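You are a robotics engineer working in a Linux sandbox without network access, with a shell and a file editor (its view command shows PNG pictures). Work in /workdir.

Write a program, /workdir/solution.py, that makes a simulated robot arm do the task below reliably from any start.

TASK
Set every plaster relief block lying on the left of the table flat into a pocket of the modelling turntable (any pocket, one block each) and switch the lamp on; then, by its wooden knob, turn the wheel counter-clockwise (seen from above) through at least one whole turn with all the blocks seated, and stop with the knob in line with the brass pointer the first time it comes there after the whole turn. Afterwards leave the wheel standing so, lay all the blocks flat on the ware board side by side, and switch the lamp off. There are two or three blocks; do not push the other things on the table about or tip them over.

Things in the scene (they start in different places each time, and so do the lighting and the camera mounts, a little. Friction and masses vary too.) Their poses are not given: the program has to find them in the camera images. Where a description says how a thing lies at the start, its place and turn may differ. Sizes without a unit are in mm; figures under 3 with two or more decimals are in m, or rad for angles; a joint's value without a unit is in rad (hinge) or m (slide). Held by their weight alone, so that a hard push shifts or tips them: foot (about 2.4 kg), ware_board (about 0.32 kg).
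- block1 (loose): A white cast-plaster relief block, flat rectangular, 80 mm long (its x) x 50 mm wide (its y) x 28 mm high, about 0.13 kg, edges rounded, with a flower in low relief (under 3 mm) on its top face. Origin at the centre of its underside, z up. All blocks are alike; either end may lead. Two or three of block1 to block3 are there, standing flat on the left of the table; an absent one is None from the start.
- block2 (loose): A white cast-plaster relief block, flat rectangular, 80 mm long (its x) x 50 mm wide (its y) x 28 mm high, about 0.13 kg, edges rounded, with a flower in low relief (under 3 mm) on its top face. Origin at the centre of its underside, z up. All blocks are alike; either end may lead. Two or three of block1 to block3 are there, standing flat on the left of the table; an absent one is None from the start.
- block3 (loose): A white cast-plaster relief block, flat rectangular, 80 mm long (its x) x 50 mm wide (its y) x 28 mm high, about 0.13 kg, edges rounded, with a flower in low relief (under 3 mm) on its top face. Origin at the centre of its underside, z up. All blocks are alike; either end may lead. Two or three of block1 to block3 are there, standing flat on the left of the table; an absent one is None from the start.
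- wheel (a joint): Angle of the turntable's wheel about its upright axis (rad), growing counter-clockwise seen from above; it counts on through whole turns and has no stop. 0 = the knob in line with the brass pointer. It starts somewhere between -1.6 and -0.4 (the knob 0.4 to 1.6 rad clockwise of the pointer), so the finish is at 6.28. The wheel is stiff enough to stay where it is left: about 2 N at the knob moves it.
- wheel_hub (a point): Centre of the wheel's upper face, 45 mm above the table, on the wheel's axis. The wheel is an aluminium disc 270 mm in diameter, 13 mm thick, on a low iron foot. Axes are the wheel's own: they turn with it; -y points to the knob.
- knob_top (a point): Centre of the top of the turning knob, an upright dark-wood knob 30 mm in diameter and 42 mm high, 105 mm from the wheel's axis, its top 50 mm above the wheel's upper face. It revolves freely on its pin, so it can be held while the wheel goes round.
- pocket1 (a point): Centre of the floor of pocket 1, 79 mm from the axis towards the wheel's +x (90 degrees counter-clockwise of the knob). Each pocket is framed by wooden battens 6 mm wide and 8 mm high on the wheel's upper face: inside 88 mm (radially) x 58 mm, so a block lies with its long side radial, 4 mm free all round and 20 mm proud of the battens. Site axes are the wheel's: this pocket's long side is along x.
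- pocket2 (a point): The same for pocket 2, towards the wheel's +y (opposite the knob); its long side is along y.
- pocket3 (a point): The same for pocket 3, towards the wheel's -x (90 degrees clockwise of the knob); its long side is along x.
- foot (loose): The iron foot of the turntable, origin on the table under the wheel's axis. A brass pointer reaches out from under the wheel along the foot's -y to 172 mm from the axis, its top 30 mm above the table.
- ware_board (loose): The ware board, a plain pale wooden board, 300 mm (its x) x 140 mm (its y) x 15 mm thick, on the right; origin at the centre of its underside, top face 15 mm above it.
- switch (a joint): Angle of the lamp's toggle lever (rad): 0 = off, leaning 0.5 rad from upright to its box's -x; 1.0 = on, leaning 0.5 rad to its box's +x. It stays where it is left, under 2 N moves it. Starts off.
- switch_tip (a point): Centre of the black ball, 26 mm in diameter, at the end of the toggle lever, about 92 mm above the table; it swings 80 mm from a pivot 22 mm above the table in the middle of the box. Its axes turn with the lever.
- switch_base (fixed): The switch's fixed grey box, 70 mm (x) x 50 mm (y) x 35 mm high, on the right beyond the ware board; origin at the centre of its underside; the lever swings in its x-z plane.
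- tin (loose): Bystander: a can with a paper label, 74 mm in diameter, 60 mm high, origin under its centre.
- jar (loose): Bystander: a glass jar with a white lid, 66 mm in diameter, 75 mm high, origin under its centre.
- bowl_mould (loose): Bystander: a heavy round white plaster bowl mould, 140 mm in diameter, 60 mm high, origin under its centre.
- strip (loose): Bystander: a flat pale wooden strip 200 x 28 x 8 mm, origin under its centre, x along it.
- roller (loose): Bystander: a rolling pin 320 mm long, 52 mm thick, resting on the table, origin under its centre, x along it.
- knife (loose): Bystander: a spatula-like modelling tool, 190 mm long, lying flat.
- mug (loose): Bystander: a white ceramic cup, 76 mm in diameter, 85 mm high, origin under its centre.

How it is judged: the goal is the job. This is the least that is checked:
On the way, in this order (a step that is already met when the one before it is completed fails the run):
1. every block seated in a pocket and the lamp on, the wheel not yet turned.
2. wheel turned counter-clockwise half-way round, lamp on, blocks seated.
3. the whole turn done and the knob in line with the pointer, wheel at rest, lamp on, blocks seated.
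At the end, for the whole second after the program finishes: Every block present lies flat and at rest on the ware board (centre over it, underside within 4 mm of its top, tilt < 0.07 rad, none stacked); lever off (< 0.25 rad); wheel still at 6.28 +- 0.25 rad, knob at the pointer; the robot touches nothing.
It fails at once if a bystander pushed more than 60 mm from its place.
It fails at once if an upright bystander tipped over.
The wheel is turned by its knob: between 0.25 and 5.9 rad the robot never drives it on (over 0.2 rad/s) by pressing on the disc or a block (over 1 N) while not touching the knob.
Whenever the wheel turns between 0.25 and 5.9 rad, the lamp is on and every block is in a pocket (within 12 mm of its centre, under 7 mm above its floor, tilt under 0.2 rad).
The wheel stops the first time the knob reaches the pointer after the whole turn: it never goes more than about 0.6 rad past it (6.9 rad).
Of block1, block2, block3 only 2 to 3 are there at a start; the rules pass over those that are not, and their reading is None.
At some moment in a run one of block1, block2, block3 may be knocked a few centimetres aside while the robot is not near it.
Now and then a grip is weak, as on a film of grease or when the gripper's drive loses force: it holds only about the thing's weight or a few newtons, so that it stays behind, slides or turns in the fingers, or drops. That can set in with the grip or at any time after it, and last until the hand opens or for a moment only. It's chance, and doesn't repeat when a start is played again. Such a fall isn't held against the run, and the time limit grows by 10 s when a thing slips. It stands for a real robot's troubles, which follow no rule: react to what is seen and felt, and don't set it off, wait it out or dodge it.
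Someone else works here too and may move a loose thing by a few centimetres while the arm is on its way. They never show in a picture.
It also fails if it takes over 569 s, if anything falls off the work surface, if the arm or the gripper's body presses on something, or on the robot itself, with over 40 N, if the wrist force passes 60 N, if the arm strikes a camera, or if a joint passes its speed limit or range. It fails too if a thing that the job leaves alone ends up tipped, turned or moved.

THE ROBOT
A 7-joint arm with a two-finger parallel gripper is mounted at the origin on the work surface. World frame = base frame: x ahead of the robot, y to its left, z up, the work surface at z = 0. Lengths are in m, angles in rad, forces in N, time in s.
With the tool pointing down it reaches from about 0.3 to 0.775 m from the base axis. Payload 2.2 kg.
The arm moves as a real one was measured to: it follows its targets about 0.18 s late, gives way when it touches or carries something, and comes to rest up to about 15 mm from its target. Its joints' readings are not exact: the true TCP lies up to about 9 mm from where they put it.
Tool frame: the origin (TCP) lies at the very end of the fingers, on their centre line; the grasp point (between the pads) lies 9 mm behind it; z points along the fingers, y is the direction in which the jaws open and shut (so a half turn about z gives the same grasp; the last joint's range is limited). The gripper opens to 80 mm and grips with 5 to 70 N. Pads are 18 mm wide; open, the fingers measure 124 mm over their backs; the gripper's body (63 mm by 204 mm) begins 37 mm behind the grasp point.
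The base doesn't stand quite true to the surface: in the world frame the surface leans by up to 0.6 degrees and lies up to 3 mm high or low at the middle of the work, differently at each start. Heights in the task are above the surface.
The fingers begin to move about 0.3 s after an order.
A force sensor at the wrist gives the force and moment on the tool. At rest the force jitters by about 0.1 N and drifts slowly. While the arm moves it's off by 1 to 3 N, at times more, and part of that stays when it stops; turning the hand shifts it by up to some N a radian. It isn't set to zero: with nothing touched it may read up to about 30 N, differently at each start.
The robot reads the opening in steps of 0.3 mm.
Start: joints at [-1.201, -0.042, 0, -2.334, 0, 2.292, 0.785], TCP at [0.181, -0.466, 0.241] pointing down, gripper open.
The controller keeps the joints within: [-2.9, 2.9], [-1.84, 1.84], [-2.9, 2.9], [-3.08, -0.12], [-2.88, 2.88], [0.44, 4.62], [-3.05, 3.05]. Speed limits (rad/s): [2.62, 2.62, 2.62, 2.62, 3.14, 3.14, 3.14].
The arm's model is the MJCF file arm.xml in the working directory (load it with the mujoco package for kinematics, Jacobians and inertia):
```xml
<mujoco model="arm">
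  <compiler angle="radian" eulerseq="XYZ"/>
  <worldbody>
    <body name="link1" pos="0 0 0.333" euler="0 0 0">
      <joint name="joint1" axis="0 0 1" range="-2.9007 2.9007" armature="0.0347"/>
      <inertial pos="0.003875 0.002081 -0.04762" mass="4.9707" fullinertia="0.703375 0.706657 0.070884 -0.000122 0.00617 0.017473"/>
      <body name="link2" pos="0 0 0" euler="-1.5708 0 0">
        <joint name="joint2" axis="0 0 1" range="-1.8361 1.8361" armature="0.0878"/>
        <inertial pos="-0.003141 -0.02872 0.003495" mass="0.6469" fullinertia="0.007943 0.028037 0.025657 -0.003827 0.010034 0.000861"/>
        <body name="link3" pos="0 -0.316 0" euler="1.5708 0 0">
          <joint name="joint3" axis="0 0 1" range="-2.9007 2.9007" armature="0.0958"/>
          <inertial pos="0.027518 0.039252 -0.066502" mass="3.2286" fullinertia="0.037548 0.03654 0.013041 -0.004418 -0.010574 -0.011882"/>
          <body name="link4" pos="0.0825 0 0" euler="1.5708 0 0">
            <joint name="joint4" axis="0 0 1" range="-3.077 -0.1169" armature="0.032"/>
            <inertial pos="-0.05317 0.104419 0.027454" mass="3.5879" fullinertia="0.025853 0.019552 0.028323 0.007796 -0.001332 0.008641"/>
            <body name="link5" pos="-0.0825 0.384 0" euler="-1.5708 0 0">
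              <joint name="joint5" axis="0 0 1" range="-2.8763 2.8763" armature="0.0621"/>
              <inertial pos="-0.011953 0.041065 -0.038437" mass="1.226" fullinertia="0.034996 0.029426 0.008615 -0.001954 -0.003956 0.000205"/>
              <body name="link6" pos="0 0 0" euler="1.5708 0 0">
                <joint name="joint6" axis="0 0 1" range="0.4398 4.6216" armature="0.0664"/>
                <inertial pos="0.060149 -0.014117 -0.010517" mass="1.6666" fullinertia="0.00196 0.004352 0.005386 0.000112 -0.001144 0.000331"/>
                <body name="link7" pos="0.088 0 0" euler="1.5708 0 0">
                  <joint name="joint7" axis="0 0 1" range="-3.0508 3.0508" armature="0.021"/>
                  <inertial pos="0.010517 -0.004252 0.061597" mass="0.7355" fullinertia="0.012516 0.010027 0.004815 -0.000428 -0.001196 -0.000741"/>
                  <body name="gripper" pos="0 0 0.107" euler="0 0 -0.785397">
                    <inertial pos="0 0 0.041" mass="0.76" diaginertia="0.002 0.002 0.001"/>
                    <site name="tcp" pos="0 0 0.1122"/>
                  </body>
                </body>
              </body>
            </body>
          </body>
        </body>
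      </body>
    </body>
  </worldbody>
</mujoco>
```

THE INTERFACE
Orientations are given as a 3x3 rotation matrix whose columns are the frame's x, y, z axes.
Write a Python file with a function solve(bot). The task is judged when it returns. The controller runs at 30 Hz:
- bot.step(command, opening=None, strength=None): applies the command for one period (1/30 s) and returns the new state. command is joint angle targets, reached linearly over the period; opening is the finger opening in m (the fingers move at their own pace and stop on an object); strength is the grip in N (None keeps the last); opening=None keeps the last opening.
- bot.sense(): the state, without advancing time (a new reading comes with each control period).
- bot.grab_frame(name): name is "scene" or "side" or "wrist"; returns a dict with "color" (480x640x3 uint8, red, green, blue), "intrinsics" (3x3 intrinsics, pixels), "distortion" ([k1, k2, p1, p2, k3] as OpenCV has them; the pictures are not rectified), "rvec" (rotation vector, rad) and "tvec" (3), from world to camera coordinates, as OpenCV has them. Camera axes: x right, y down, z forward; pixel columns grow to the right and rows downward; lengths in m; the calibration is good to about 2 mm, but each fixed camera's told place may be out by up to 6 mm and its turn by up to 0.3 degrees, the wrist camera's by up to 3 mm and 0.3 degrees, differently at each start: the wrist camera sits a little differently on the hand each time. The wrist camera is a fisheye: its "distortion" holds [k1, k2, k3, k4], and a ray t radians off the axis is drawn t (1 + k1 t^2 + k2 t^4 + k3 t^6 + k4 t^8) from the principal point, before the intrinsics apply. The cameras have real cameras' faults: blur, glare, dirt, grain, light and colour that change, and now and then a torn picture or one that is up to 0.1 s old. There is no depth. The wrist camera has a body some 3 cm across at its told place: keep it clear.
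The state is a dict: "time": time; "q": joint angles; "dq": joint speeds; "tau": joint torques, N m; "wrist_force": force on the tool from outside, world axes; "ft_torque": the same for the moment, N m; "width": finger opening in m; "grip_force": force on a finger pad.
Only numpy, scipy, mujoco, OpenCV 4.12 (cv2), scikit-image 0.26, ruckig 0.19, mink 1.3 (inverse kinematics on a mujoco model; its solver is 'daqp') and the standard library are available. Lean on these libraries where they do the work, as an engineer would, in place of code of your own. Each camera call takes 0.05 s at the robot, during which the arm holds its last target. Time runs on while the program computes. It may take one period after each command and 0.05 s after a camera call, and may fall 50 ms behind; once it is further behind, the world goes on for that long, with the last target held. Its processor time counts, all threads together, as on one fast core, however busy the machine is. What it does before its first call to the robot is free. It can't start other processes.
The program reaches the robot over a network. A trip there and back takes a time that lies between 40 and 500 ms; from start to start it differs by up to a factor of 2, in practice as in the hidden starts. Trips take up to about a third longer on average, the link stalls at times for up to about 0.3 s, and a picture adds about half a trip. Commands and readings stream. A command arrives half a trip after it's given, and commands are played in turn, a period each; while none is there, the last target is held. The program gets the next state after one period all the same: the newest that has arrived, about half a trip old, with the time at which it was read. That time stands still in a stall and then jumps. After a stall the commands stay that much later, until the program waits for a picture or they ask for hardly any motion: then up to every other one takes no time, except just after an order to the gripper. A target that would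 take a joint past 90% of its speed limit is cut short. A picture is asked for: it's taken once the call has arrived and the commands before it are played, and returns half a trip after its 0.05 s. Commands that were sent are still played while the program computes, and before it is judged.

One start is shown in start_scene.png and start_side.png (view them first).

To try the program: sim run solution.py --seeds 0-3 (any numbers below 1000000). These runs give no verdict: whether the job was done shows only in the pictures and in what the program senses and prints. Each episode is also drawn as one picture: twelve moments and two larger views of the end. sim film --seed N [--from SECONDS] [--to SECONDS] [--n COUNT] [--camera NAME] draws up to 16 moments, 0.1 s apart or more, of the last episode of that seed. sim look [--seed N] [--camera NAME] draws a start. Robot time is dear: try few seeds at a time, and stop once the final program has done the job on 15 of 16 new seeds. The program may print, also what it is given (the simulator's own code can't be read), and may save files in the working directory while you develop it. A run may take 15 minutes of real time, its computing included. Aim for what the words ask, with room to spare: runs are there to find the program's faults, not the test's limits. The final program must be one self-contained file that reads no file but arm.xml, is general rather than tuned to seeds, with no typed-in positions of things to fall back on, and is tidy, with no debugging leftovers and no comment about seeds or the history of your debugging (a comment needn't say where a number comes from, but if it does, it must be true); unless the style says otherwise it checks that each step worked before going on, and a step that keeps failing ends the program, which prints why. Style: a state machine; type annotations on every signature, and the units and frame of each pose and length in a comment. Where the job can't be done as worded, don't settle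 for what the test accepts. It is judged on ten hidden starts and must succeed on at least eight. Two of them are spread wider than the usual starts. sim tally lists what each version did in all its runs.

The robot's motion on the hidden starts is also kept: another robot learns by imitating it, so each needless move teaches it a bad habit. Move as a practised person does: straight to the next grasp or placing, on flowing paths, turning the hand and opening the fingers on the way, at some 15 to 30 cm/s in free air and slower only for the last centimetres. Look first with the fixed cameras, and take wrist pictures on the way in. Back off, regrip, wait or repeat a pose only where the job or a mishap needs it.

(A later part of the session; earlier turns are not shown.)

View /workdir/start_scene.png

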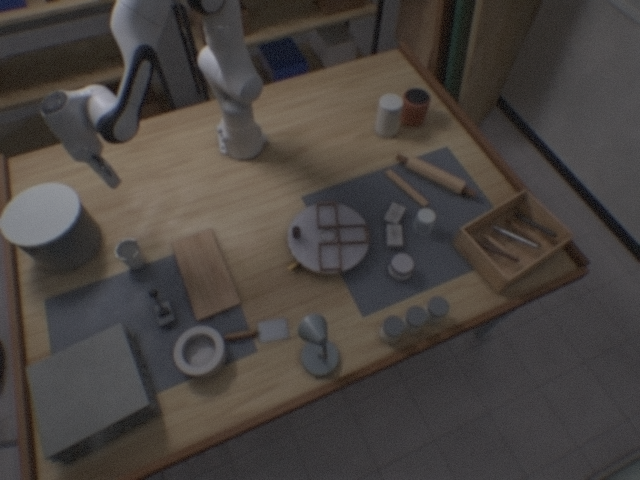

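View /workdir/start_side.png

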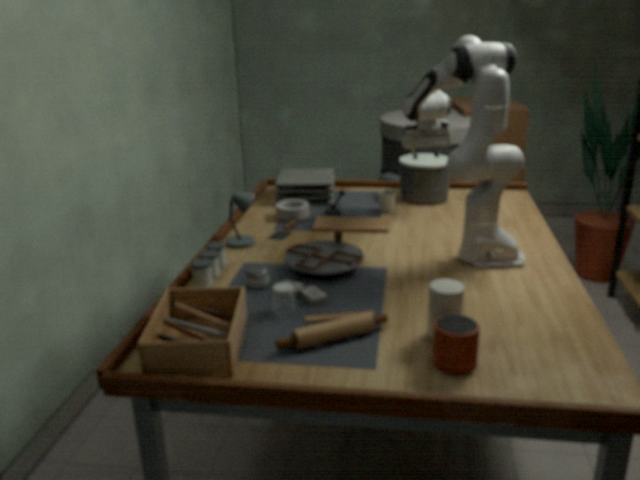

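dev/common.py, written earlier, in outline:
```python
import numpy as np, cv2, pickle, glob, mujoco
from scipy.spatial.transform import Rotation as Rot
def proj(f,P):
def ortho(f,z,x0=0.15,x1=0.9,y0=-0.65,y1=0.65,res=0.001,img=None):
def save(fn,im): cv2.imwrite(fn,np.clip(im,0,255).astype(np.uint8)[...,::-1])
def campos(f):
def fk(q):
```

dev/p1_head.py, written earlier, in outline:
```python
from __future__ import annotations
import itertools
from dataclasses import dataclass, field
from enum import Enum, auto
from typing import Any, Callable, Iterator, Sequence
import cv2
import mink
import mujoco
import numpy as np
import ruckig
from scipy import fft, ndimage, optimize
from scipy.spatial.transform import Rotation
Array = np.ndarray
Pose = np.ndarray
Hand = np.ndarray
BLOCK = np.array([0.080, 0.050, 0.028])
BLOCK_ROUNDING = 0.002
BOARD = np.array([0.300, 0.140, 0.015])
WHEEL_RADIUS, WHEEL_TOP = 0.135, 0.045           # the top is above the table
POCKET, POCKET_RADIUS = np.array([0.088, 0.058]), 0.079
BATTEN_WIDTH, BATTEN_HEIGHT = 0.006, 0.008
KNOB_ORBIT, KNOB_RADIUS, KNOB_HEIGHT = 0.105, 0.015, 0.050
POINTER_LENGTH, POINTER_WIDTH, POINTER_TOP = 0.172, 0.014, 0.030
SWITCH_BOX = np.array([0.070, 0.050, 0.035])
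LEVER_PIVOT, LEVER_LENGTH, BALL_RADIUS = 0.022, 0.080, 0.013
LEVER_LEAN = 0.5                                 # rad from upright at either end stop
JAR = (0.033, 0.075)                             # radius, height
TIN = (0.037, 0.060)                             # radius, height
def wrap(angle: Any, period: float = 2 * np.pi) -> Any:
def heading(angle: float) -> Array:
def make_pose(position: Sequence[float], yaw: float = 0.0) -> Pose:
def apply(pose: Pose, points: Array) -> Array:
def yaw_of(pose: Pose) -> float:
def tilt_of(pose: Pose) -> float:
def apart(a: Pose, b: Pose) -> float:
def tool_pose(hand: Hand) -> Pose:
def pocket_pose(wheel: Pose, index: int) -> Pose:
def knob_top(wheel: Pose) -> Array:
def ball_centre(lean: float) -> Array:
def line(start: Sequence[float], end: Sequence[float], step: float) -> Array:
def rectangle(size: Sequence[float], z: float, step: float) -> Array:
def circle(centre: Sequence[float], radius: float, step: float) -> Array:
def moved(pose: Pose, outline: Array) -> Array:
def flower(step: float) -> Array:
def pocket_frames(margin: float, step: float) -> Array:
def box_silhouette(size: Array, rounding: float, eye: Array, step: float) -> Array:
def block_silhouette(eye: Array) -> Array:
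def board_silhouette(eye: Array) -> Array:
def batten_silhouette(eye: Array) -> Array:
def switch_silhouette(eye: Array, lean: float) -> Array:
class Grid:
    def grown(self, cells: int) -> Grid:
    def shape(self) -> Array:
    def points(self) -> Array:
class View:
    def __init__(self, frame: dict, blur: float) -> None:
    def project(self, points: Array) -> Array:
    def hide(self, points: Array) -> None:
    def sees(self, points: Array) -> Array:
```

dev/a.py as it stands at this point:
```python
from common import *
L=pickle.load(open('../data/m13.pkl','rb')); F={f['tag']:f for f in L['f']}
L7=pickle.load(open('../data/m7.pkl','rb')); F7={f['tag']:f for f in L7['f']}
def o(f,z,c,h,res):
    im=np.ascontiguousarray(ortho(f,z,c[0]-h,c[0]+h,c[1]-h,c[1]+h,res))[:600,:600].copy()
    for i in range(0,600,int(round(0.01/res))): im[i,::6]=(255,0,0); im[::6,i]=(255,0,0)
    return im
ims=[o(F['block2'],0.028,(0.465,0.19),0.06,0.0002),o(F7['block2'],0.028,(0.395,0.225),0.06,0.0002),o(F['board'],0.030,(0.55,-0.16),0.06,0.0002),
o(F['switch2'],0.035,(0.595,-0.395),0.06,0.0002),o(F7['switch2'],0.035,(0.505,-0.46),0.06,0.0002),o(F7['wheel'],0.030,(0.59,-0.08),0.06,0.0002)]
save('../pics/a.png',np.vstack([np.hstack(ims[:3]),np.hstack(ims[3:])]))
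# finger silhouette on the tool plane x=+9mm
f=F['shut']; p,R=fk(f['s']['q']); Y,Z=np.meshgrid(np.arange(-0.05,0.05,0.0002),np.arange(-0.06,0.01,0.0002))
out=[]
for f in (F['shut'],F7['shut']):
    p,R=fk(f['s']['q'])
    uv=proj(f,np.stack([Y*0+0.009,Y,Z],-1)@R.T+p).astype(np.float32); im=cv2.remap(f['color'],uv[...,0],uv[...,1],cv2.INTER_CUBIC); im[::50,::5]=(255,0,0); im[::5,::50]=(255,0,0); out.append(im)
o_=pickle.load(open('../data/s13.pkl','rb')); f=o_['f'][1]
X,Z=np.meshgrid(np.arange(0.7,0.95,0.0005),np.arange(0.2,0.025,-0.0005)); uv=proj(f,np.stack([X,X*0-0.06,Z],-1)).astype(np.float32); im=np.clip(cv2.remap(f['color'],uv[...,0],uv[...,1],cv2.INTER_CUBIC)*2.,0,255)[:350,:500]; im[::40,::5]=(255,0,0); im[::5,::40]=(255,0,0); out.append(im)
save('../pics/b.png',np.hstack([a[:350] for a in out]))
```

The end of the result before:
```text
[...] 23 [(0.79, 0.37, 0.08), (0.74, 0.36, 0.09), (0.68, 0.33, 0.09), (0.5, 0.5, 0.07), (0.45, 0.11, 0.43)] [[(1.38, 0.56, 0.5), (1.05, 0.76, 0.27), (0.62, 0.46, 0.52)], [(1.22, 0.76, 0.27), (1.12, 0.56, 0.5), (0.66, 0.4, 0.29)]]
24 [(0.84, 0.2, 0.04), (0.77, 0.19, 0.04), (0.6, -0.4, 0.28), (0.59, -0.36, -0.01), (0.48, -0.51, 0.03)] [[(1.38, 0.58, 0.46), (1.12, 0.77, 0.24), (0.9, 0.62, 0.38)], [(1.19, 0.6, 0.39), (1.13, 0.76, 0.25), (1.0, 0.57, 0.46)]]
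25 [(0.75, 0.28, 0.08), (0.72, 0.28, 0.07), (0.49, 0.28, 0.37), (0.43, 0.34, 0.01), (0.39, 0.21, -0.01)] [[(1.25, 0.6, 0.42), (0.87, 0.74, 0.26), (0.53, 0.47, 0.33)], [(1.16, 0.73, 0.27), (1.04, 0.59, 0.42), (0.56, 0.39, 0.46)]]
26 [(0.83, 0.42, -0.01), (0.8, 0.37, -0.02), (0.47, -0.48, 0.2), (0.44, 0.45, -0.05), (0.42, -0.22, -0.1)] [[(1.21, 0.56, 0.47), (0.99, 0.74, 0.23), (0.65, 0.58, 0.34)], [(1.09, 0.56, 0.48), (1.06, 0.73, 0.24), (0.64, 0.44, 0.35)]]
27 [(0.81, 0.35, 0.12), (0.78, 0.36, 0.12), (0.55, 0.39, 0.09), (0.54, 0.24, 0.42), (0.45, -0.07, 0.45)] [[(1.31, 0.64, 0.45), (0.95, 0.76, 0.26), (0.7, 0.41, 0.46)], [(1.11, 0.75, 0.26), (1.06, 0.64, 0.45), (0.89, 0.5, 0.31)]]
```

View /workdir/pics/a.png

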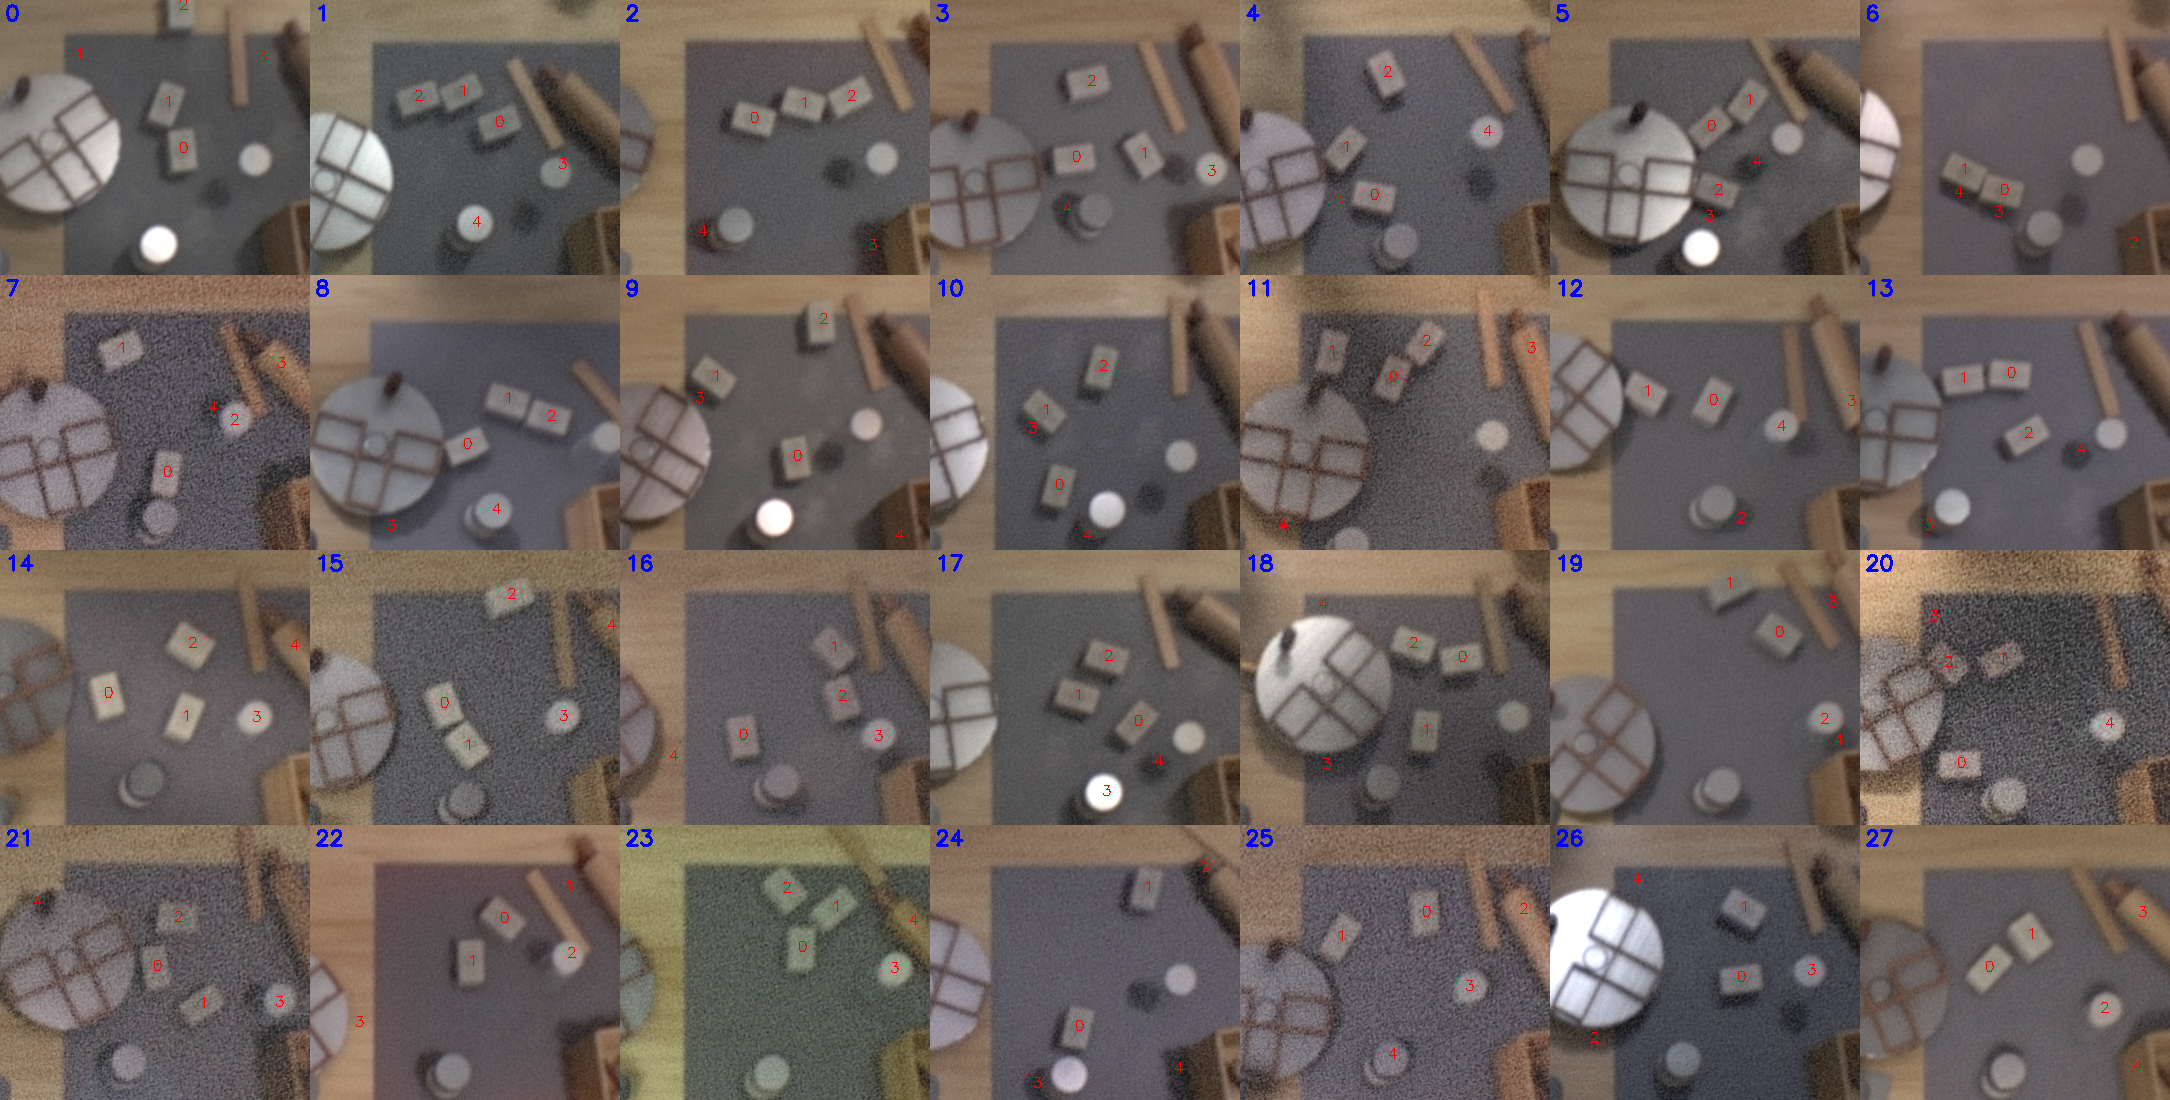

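```bash
cd /workdir/dev; cat > t2.py <<'E'
from common import *
from p1_head import *
def white(v,p):
    ins=np.vstack([rectangle(BLOCK-k,0.028,0.004) for k in (0.012,0.024,0.036)])[:,:3]; out=rectangle(BLOCK+0.024,0.028,0.004)[:,:3]
    a=np.median(v.sample(v.image,v.project(apply(p,ins))[None])[0],axis=0); b=np.median(v.sample(v.image,v.project(apply(p,out))[None])[0],axis=0)
    return a[2]-b[2]>0.08 and a[0]-a[2]<0.27
def clear(hand,w,pts):
    P=apply(np.linalg.inv(tool_pose(hand)),pts); x,y,h=abs(P[:,0]),abs(P[:,1]),-P[:,2]
    def box(*d): d=np.array(d); return (np.linalg.norm(np.maximum(d,0),axis=0)+np.minimum(d.max(0),0)).min()
    return box(x-.009,y-w/2-.015,-h),box(x-.01,y-w/2-.022,.022-h),box(x-.0315,y-.102,.046-h),box(abs(P[:,0]-.0705)-.018,abs(P[:,1]+.012)-.018,.075-h)
for s in range(28):
    o=pickle.load(open('../data/s%d.pkl'%s,'rb')); f=dict(o['f'][0]); f['color']=(f['color'].astype(np.float32)+o['f'][2]['color'])/2
    v=View(f,1.0); sd=View(o['f'][1],1.0)
    g=Grid(np.array([0.53,0]),np.array([0.22,0.3]),0.003); yaws=np.arange(-2.2,0.2,0.05)
    W=np.vstack([pocket_frames(0.003,0.004),circle([0,0,0.008],0.134,0.008)]); W[:,2]=0.006
    (ws,w),=peaks(match(v,W,g,WHEEL_TOP,yaws,0.005),g,WHEEL_TOP,yaws,1,0.03)
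    g=Grid(np.array([0.5,0.28]),np.array([0.31,0.3]),0.0025); yaws=np.arange(0,np.pi,np.pi/36); far=np.linalg.norm(g.points-w[:2,3],axis=2)<0.14
    cy=[]
    for r,h in (JAR,(0.036,0.06)):
        C=circle([0,0,h],r,0.002); sc=match(v,C,g,0,np.zeros(1),0.005)+0.5*ndimage.maximum_filter(match(sd,C,g,0,np.zeros(1),0.005),(1,7,13)); sc[:,far]=0
        p=peaks(sc,g,0,np.zeros(1),1,0.05)[0][1]; far|=np.linalg.norm(g.points-p[:2,3],axis=2)<0.05; cy.append(apply(p,C[:,:3]))
    sc=match(v,rectangle(BLOCK,0.027,0.002),g,0,yaws,0.005); sc[:,far]=0
    B=[p for a,p in peaks(sc,g,0,yaws,6,0.045) if a>0.42 and white(v,p)]
    wp=apply(w,np.vstack([circle([0,0,0],0.135,0.004),pocket_frames(0.006,0.004),circle([0,-.105,.05],.015,.004)])[:,:3])
    out=[]
    for b in B:
        pts=np.vstack([wp,*cy]+[apply(c,rectangle(BLOCK,.028,.003)[:,:3]) for c in B if c is not b])
        c0=max((clear(np.r_[b[:2,3],0.014,yaw_of(b)+k,0],0.062,pts) for k in (0,np.pi)),key=min)
        c1=max(((clear(np.r_[apply(b,np.array([dx,0,0.014])),yaw_of(b)+k,0],0.062,pts),dx) for k in (0,np.pi) for dx in np.arange(-.024,.025,.008)),key=lambda a:min(a[0]))
        out.append('%d'%(1e3*min(c0)) if min(c0)>0.008 else '%s->%s@%d'%((1e3*np.array(c0)).astype(int),(1e3*np.array(c1[0])).astype(int),c1[1]*1e3))
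    print(s,len(B),' | '.join(out))
E
python t2.py
```

```text
0 3 [37 37 -5 52]->[13 14 15 52]@-24 | 22 | 124
1 4 9 | 35 | 10 | [ 12  11 -10  75]->[36 35 13 13]@24
2 3 36 | 31 | 12
3 3 [38 31  0 61]->[40 38  0 69]@-24 | 22 | 36
4 3 15 | [33 28  0 59]->[28 25 16 59]@-24 | 47
5 3 [ 33  29 -10 108]->[ 52  48  12 127]@24 | [37 37  0 61]->[29 28 16 35]@-24 | [37 36  0 50]->[13 12  0 51]@-24
6 2 20 | 35
7 2 62 | 13
8 3 [27 25  5 36]->[36 35  8 36]@24 | 32 | 32
9 3 [33 26  7 99]->[31 24  7 91]@-24 | [ 41  34 -14  87]->[48 42 -7 47]@24 | 103
10 4 [20 13  0 62]->[13  6  0 70]@-24 | 31 | 53 | 33
11 3 32 | 32 | 36
12 2 [41 35 -3 74]->[52 47  0 70]@24 | [22 18  7 62]->[44 40 12 61]@24
13 3 32 | 32 | 20
14 3 15 | [ 35  28 -15  63]->[ 41  34 -12  73]@-24 | 33
15 3 10 | 14 | 139
16 3 42 | 25 | 37
17 3 [ 12   5 -15  64]->[ 17  11 -15  56]@-24 | 14 | 14
18 3 [47 40  7 59]->[55 49  7 54]@-24 | 20 | 15
19 2 72 | 32
20 3 17 | 43 | [-2 -8  7 61]->[ 4  0  7 61]@24
21 3 24 | [ 5  0  7 61]->[11  4  9 61]@24 | 16
22 3 12 | 27 | [  9   8 -13  72]->[33 32 10 95]@24
23 3 27 | 19 | 46
24 2 [47 42  7 61]->[67 63 31 62]@-24 | 125
25 2 42 | 47
26 2 32 | 35
27 3 37 | 13 | 14
```

```bash
cd /workdir/dev; cat > p2_find.py <<'E'

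def colour_at(view: View, points: Array) -> Array:
    """Median log colour (red, green, blue) at world points (m)."""
    return np.median(view.sample(view.image, view.project(points)[None])[0], axis=0)


def trace(view: View, outline: Array, poses: Sequence[Pose], cell: float, floor: float) -> Array:
    """How well a level outline follows the edges in view, for each of several poses near each other."""
    placed = np.array([moved(pose, outline) for pose in poses])
    low, high = placed[..., :2].min(axis=(0, 1)), placed[..., :2].max(axis=(0, 1))
    grid = Grid((low + high) / 2, (high - low) / 2, cell).grown(3)
    plan, valid = view.plan(grid, float(placed[..., 2].mean()))
    index = np.round((placed[..., :2] - grid.centre) / cell).astype(int) + grid.shape // 2
    at = index[..., 0], index[..., 1]
    agreement = (edge_field(plan, floor)[at] * (placed[..., 3] - 1j * placed[..., 4]) ** 2).real
    return np.sum(agreement * valid[at], axis=1) / np.maximum(valid[at].sum(axis=1), len(outline) / 2)


# Fixed cameras: rough places (to about 1 cm) of everything, searched for over the arm's reach.

FIXED_FLOOR = 0.005   # log colour per cell: fainter edges are ignored
REACH = (0.24, 0.82)  # m from the base axis: where things are looked for


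def in_reach(grid: Grid) -> Array:
    """Which cells lie where things are looked for."""
    radius = np.linalg.norm(grid.points, axis=2)
    return (radius > REACH[0]) & (radius < REACH[1])


def half_table(side: int, cell: float) -> Grid:
    """The arm's reach ahead of it on the left (+1), on the right (-1) or in the middle (0)."""
    return Grid(np.array([REACH[1] / 2 + 0.09, 0.31 * side]), np.array([0.32, 0.33]), cell)


def survey_wheel(scene: View, grid: Grid) -> tuple[float, Pose]:
    """Score and hub pose of the wheel."""
    outline = np.vstack([pocket_frames(BATTEN_WIDTH / 2, 0.004),
                         circle([0, 0, 0], WHEEL_RADIUS, 0.008)])
    outline[:, 2] = 0.75 * BATTEN_HEIGHT
    yaws = np.arange(-np.pi, np.pi, 0.06)
    scores = match(scene, outline, grid, WHEEL_TOP, yaws, FIXED_FLOOR)
    return peaks(scores, grid, WHEEL_TOP, yaws, 1, 0.0)[0]


def survey_upright(scene: View, side: View, size: tuple[float, float]) -> tuple[float, Pose]:
    """Score and pose of the jar or tin: a round top of this radius and height (m) in both views."""
    grid, yaws = half_table(1, 0.0025), np.zeros(1)
    top = circle([0, 0, size[1]], size[0], 0.002)
    from_side = match(side, top, grid, 0.0, yaws, FIXED_FLOOR)
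    scores = match(scene, top, grid, 0.0, yaws, FIXED_FLOOR)
    scores += 0.5 * ndimage.maximum_filter(from_side, (1, 7, 13))
    found = peaks(scores, grid, 0.0, yaws, 4, 0.05)

    def is_shadow(pose: Pose) -> bool:
        inside, outside = (colour_at(scene, apply(pose, circle([0, 0, size[1]], r, 0.003)[:, :3]))
                           for r in (size[0] / 2, size[0] + 0.012))
        return bool(np.mean(inside - outside) < -0.08)

    return next((f for f in found if not is_shadow(f[1])), found[0])


def survey_blocks(scene: View, grid: Grid, z: float, allowed: Array) -> list[Pose]:
    """White rectangles of a block's size standing at height `z` (m), clearest first."""
    yaws = np.arange(0, np.pi, np.pi / 36)
    top = BLOCK[2] - 0.001
    scores = match(scene, rectangle(BLOCK, top, 0.002), grid, z, yaws, FIXED_FLOOR) * allowed
    face = np.vstack([rectangle(BLOCK - inset, top, 0.004) for inset in (0.012, 0.024, 0.036)])
    blocks, tint = [], None
    for score, pose in peaks(scores, grid, z, yaws, 8, 0.045):
        inside = colour_at(scene, apply(pose, face[:, :3]))
        outside = colour_at(scene, apply(pose, rectangle(BLOCK + 0.024, top, 0.004)[:, :3]))
        redness = inside[0] - inside[2]
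        if score > 0.42 and inside[2] - outside[2] > 0.07 and (tint is None or redness < tint + 0.14):
            tint = redness if tint is None else tint
            blocks.append(pose)
    return blocks


def survey_board(scene: View, side: View) -> tuple[float, Pose]:
    """Score and pose of the ware board."""
    grid, yaws = half_table(-1, 0.004), np.arange(-0.75, 0.75, 0.03)
    outline = rectangle(BOARD, 0.8 * BOARD[2], 0.004)
    scores = (match(scene, outline, grid, 0.0, yaws, FIXED_FLOOR)
              + 0.5 * match(side, outline, grid, 0.0, yaws, FIXED_FLOOR))
    return peaks(scores * in_reach(grid), grid, 0.0, yaws, 1, 0.0)[0]


def survey_switch(scene: View, side: View, board: Pose) -> list[Pose]:
    """Likely poses of the switch box beyond the board: a dark ball over a dark box in both views."""
    grid = Grid(board[:2, 3] + [0.06, -0.19], np.array([0.17, 0.11]), 0.003)
    yaws = np.arange(-0.4, 0.41, 0.1)

    def dark_spots(view: View, inner: float, outer: float) -> Array:
        """Darker than the surroundings on all sides; `inner` and `outer` are radii in m."""
        grey = view.image.mean(axis=2)
        px = view.intrinsics[0, 0] / np.linalg.norm(view.eye - board[:3, 3])
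        spot = cv2.GaussianBlur(grey, (0, 0), inner * px)
        brush = cv2.getStructuringElement(cv2.MORPH_ELLIPSE, (2 * round(outer * px) + 1,) * 2)
        return np.tanh(cv2.morphologyEx(spot, cv2.MORPH_BLACKHAT, brush) / 0.25)

    cues = []
    for view in (scene, side):
        box = view.plan(grid, SWITCH_BOX[2] * 0.7, dark_spots(view, 0.010, 0.055))[0]
        spots, balls = dark_spots(view, 0.004, 0.020), []
        for yaw in yaws:
            ball = apply(make_pose([*grid.centre, 0.0], yaw), ball_centre(-LEVER_LEAN))
            balls.append(view.plan(Grid(ball, grid.reach, grid.cell), ball[2], spots)[0])
        cues += [np.broadcast_to(box, np.shape(balls)), ndimage.maximum_filter(balls, (1, 3, 5))]
    scores = np.mean(cues, axis=0) + 0.5 * np.min(cues, axis=0) - 0.1 * np.abs(yaws)[:, None, None]
    return [pose for _, pose in peaks(scores * in_reach(grid), grid, 0.0, yaws, 3, 0.08)]


# Wrist camera: exact poses, in the frame that the joints' readings give where the picture is taken.

WRIST_FLOOR = 0.006  # log colour per cell: fainter edges are ignored


def see_blocks(view: View, near: Pose, reach: float, count: int, yaws: Array) -> list[Pose]:
    """Blocks lying flower up within `reach` (m) of `near` and at about its height, nearest first."""
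    grid = Grid(near[:2, 3], np.array([reach, reach]), 0.00125 if reach < 0.1 else 0.0017)
    relief = flower(0.0015)
    scores = match(view, np.vstack([relief, rectangle(BLOCK, BLOCK[2], 0.003)]), grid, near[2, 3],
                   yaws, WRIST_FLOOR)
    blocks = []
    for score, guess in peaks(scores, grid, near[2, 3], yaws, count, 0.04):
        if score < 0.15:
            break
        found = fit(view, block_silhouette, guess, (0.004, 0.004, 0.008, 0.03, 0.03, 0.08),
                    (8, 5, 3), 0.012)
        nudged = [found.pose @ make_pose([x, y, 0.0]) for x, y in
                  itertools.product((-0.001, 0.0, 0.001), repeat=2)]
        if found.support > 0.45 and trace(view, relief, nudged, 0.0006, 0.002).max() > 0.25:
            blocks.append(found.pose)
    return sorted(blocks, key=lambda pose: apart(pose, near))


def see_wheel(view: View, near: Pose, reach: float, turn: float) -> Pose | None:
    """The hub's pose, within `reach` (m) and `turn` (rad) of `near`, from the brown battens."""
    brown = view.image[..., 0] - view.image[..., 2]
    grid = Grid(near[:2, 3], np.array([reach, reach]), 0.002)
    yaws = yaw_of(near) + np.arange(-turn, turn, 0.03)
    rim = circle([0, 0, 0], WHEEL_RADIUS, 0.004)
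    scores = (match(view, pocket_frames(BATTEN_WIDTH / 2, 0.002), grid, near[2, 3] - 0.002, yaws,
                    2 * WRIST_FLOOR, brown)
              + 0.5 * match(view, rim, grid, near[2, 3], np.zeros(1), 2 * WRIST_FLOOR))
    guess = peaks(scores, grid, near[2, 3], yaws, 1, 0.0)[0][1]
    found = fit(view, batten_silhouette, guess, (0.004, 0.004, 0.008, 0.004, 0.004, 0.04),
                (12, 6, 3), 0.015, brown)
    return found.pose if found.support > 0.5 and found.visible > 0.08 else None


def see_pointer(view: View, wheel: Pose, yaws: Array) -> tuple[float, float]:
    """Score of the brass pointer and the wheel's yaw (rad, among `yaws`) that puts the knob at it."""
    z, half, root = POINTER_TOP - WHEEL_TOP, POINTER_WIDTH / 2, WHEEL_RADIUS + 0.005
    neck = POINTER_LENGTH - half
    corners = [(-half, -root, z), (-half, -neck, z), (0, -POINTER_LENGTH, z), (half, -neck, z),
               (half, -root, z)]
    outline = np.vstack([line(a, b, 0.001) for a, b in itertools.pairwise(corners)])
    poses = [make_pose(wheel[:3, 3], yaw) for yaw in yaws]

    def colours(x: float) -> Array:
        strip = line((x, -root - 0.004, z), (x, -neck, z), 0.002)[:, :3]
        pixels = view.project(np.array([apply(pose, strip) for pose in poses]))
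        return np.median(view.sample(view.image, pixels.reshape(len(poses), -1, 2)), axis=1)

    middle = (colours(-0.003) + colours(0.003)) / 2
    flanks = [middle - colours(x) for x in (-half - 0.003, half + 0.003)]
    yellower = np.min([f[:, 1] - f[:, 2] for f in flanks], axis=0)
    brighter = np.min([f[:, 1] for f in flanks], axis=0)
    scores = (trace(view, outline, poses, 0.001, 2 * WRIST_FLOOR)
              + 0.5 * np.tanh(yellower / 0.15) + 0.25 * np.tanh(brighter / 0.3))
    scores *= view.sees(np.array([apply(pose, np.array([0, -neck, z])) for pose in poses]))
    scores = ndimage.gaussian_filter1d(scores, 1.0)
    return float(scores.max()), float(yaws[scores.argmax()])


def see_board(view: View, near: Pose) -> Pose | None:
    """The ware board's pose, within a few centimetres of `near`."""
    grid = Grid(near[:2, 3], np.array([0.06, 0.06]), 0.0025)
    yaws = yaw_of(near) + np.arange(-0.3, 0.3, 0.015)
    scores = match(view, rectangle(BOARD, BOARD[2], 0.002), grid, near[2, 3], yaws, 0.025)
    scores -= 0.5 * np.linalg.norm(grid.points - grid.centre, axis=2)
    guess = peaks(scores, grid, near[2, 3], yaws, 1, 0.0)[0][1]
    found = fit(view, board_silhouette, guess, (0.004, 0.004, 0.002, 0.002, 0.002, 0.03),
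                (8, 4), 0.02)
    return found.pose if found.support > 0.35 else None


def see_switch(view: View, near: Pose, reach: float, turn: float, lean: float) -> Pose | None:
    """The switch box's pose within `reach` (m) and `turn` (rad) of `near`, if its lever has this lean."""
    grid = Grid(near[:2, 3], np.array([reach, reach]), 0.0015)
    yaws = yaw_of(near) + np.arange(-turn, turn, 0.04)
    outline = np.vstack([circle(ball_centre(lean), BALL_RADIUS, 0.0007),
                         rectangle(SWITCH_BOX, SWITCH_BOX[2], 0.002)])
    scores = match(view, outline, grid, near[2, 3], yaws, 2 * WRIST_FLOOR)
    guess = peaks(scores, grid, near[2, 3], yaws, 1, 0.0)[0][1]
    found = fit(view, lambda eye: switch_silhouette(eye, lean), guess,
                (0.004, 0.004, 0.006, 0.004, 0.004, 0.08), (8, 5, 3), 0.015)
    return found.pose if found.support > 0.55 and found.visible > 0.5 else None


def see_lever(view: View, switch: Pose) -> float:
    """The lever's lean (rad from upright towards the box's +x): where its dark ball stands out most."""
    leans = np.arange(-LEVER_LEAN - 0.1, LEVER_LEAN + 0.1, 0.02)
    grey, scores = view.image.mean(axis=2), []
    for lean in leans:
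        centre = apply(switch, ball_centre(lean))
        inner, outer = (circle(centre, BALL_RADIUS + d, 0.002 * (1 + d / BALL_RADIUS))[:, :3]
                        for d in (-0.0035, 0.0035))
        step = np.diff(view.sample(grey, np.stack([view.project(inner), view.project(outer)])), axis=0)
        scores.append(np.mean(np.tanh(step[0] / 0.15) * view.sees(outer) * view.sees(inner)))
    return float(leans[np.argmax(ndimage.uniform_filter1d(scores, 3))])


def see_upright(view: View, near: Pose, size: tuple[float, float]) -> Pose | None:
    """The pose of the jar or tin (radius and height in m), within a few centimetres of `near`."""
    grid, yaws = Grid(near[:2, 3], np.array([0.05, 0.05]), 0.0015), np.zeros(1)
    scores = match(view, circle([0, 0, size[1]], size[0], 0.001), grid, near[2, 3], yaws, 0.02)
    score, pose = peaks(scores, grid, near[2, 3], yaws, 1, 0.0)[0]
    return pose if score > 0.45 else None


def see_held_block(view: View, expected: Pose, lean: float) -> Pose | None:
    """The pose of the block in the hand; `lean` (rad) is how far it may sit askew between the pads."""
    spread = (0.004, 0.002, 0.004, 0.01 + lean, 0.03, 0.01)
    best = fit(view, block_silhouette, expected, spread, (16, 8, 4, 3), 0.01)
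    if best.support < 0.7:  # it may have slid or swung between the pads
        spread = (0.008, 0.002, 0.006, 0.03 + lean, 0.2, 0.03)
        for slide, swing in itertools.product((-0.008, 0.008), (-0.4, 0.0, 0.4)):
            slipped = make_pose([slide, 0.0, -0.003])
            slipped[:3, :3] = Rotation.from_euler("y", swing).as_matrix()
            found = fit(view, block_silhouette, expected @ slipped, spread, (30, 14, 6, 3), 0.01)
            if found.support > best.support + 0.05 and found.visible > 0.2:
                best = found
    return best.pose if best.support > 0.45 else None

E
cat > t3.py <<'E'
from common import *
import time,sys,types
S=types.ModuleType('S'); sys.modules['S']=S; exec(open('p1_head.py').read()+open('p2_find.py').read(),S.__dict__); globals().update({k:v for k,v in S.__dict__.items() if k[:2]!='__'})
ims=[]
for s in range(28):
    o=pickle.load(open('../data/s%d.pkl'%s,'rb')); f=dict(o['f'][0]); f['color']=(f['color'].astype(np.float32)+o['f'][2]['color'])/2
    t0=time.time(); v=View(f,1.0); sd=View(o['f'][1],1.0)
    ws,w=survey_wheel(v,half_table(0,0.004)); bs,b=survey_board(v,sd); sw=survey_switch(v,sd,b)
    v.hide(apply(w,circle([0,0,0],.13,.01)[:,:3])); U=[]
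    for size in (JAR,TIN):
        sc,p=survey_upright(v,sd,size); U.append((sc,p,size)); v.hide(apply(p,circle([0,0,size[1]],size[0],.01)[:,:3]))
    g=half_table(1,0.0025); B=survey_blocks(v,g,0,in_reach(g)&(g.points[...,1]>w[1,3]))
    print(s,'%.2f %.2f'%(ws,bs),[round(u[0],2) for u in U],len(B),'%.2f'%(time.time()-t0))
    vis=np.ascontiguousarray(np.clip(f['color']*90/f['color'].mean(),0,255).astype(np.uint8))
    def dr(p,o,col):
        for u in v.project(apply(p,o[:,:3])): cv2.circle(vis,tuple(np.round(u).astype(int)),0,col)
    dr(w,pocket_frames(.003,.01),(0,255,0)); dr(b,rectangle(BOARD,.015,.01),(0,0,255)); dr(sw[0],np.vstack([rectangle(SWITCH_BOX,.035,.006),circle(ball_centre(-.5),.016,.006)]),(255,255,0))
    for p in B: dr(p,rectangle(BLOCK,.028,.005),(255,0,0))
    for (sc,p,size),c in zip(U,[(0,255,255),(255,0,255)]): dr(p,circle([0,0,size[1]],size[0],.005),c)
    x=vis[130:370,70:500].copy(); cv2.putText(x,str(s),(5,20),0,0.7,(255,0,0),2); ims.append(x)
save('../pics/a.png',np.vstack([np.hstack(ims[i:i+4]) for i in range(0,28,4)]))
E
python t3.py
```

View /workdir/pics/a.png

```text
0 0.70 0.71 [1.26, 1.11] 3 1.07
1 0.72 0.84 [1.24, 1.07] 3 0.99
2 0.65 0.85 [1.35, 1.13] 3 0.97
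3 0.65 0.84 [1.35, 0.83] 3 1.00
4 0.69 0.74 [1.35, 0.97] 3 1.16
5 0.70 0.73 [1.23, 1.11] 3 1.09
6 0.72 0.84 [1.25, 1.04] 2 0.99
7 0.60 0.83 [1.16, 0.88] 2 1.00
8 0.66 0.77 [1.27, 1.06] 3 1.02
9 0.69 0.79 [1.19, 1.02] 3 1.00
10 0.70 0.90 [1.34, 1.19] 4 1.01
11 0.62 0.73 [1.32, 1.02] 3 1.01
12 0.67 0.72 [1.35, 1.34] 2 0.99
13 0.65 0.86 [1.29, 1.15] 3 1.10
14 0.46 0.91 [1.28, 0.9] 3 1.02
15 0.58 0.76 [1.28, 1.13] 3 1.01
16 0.66 0.78 [1.33, 0.99] 3 0.96
17 0.69 0.87 [1.33, 1.15] 3 1.06
18 0.68 0.89 [1.17, 0.94] 3 0.98
19 0.66 0.76 [1.3, 1.2] 2 1.03
20 0.55 0.69 [1.29, 0.98] 3 1.00
21 0.56 0.59 [1.17, 0.97] 3 0.91
22 0.68 1.00 [1.25, 1.01] 2 0.96
23 0.62 0.86 [1.38, 1.18] 3 0.89
24 0.70 0.80 [1.37, 1.12] 2 1.03
25 0.51 1.01 [1.24, 1.08] 2 0.96
26 0.72 0.78 [1.21, 1.02] 2 1.09
27 0.54 0.79 [1.31, 1.08] 3 1.10
```

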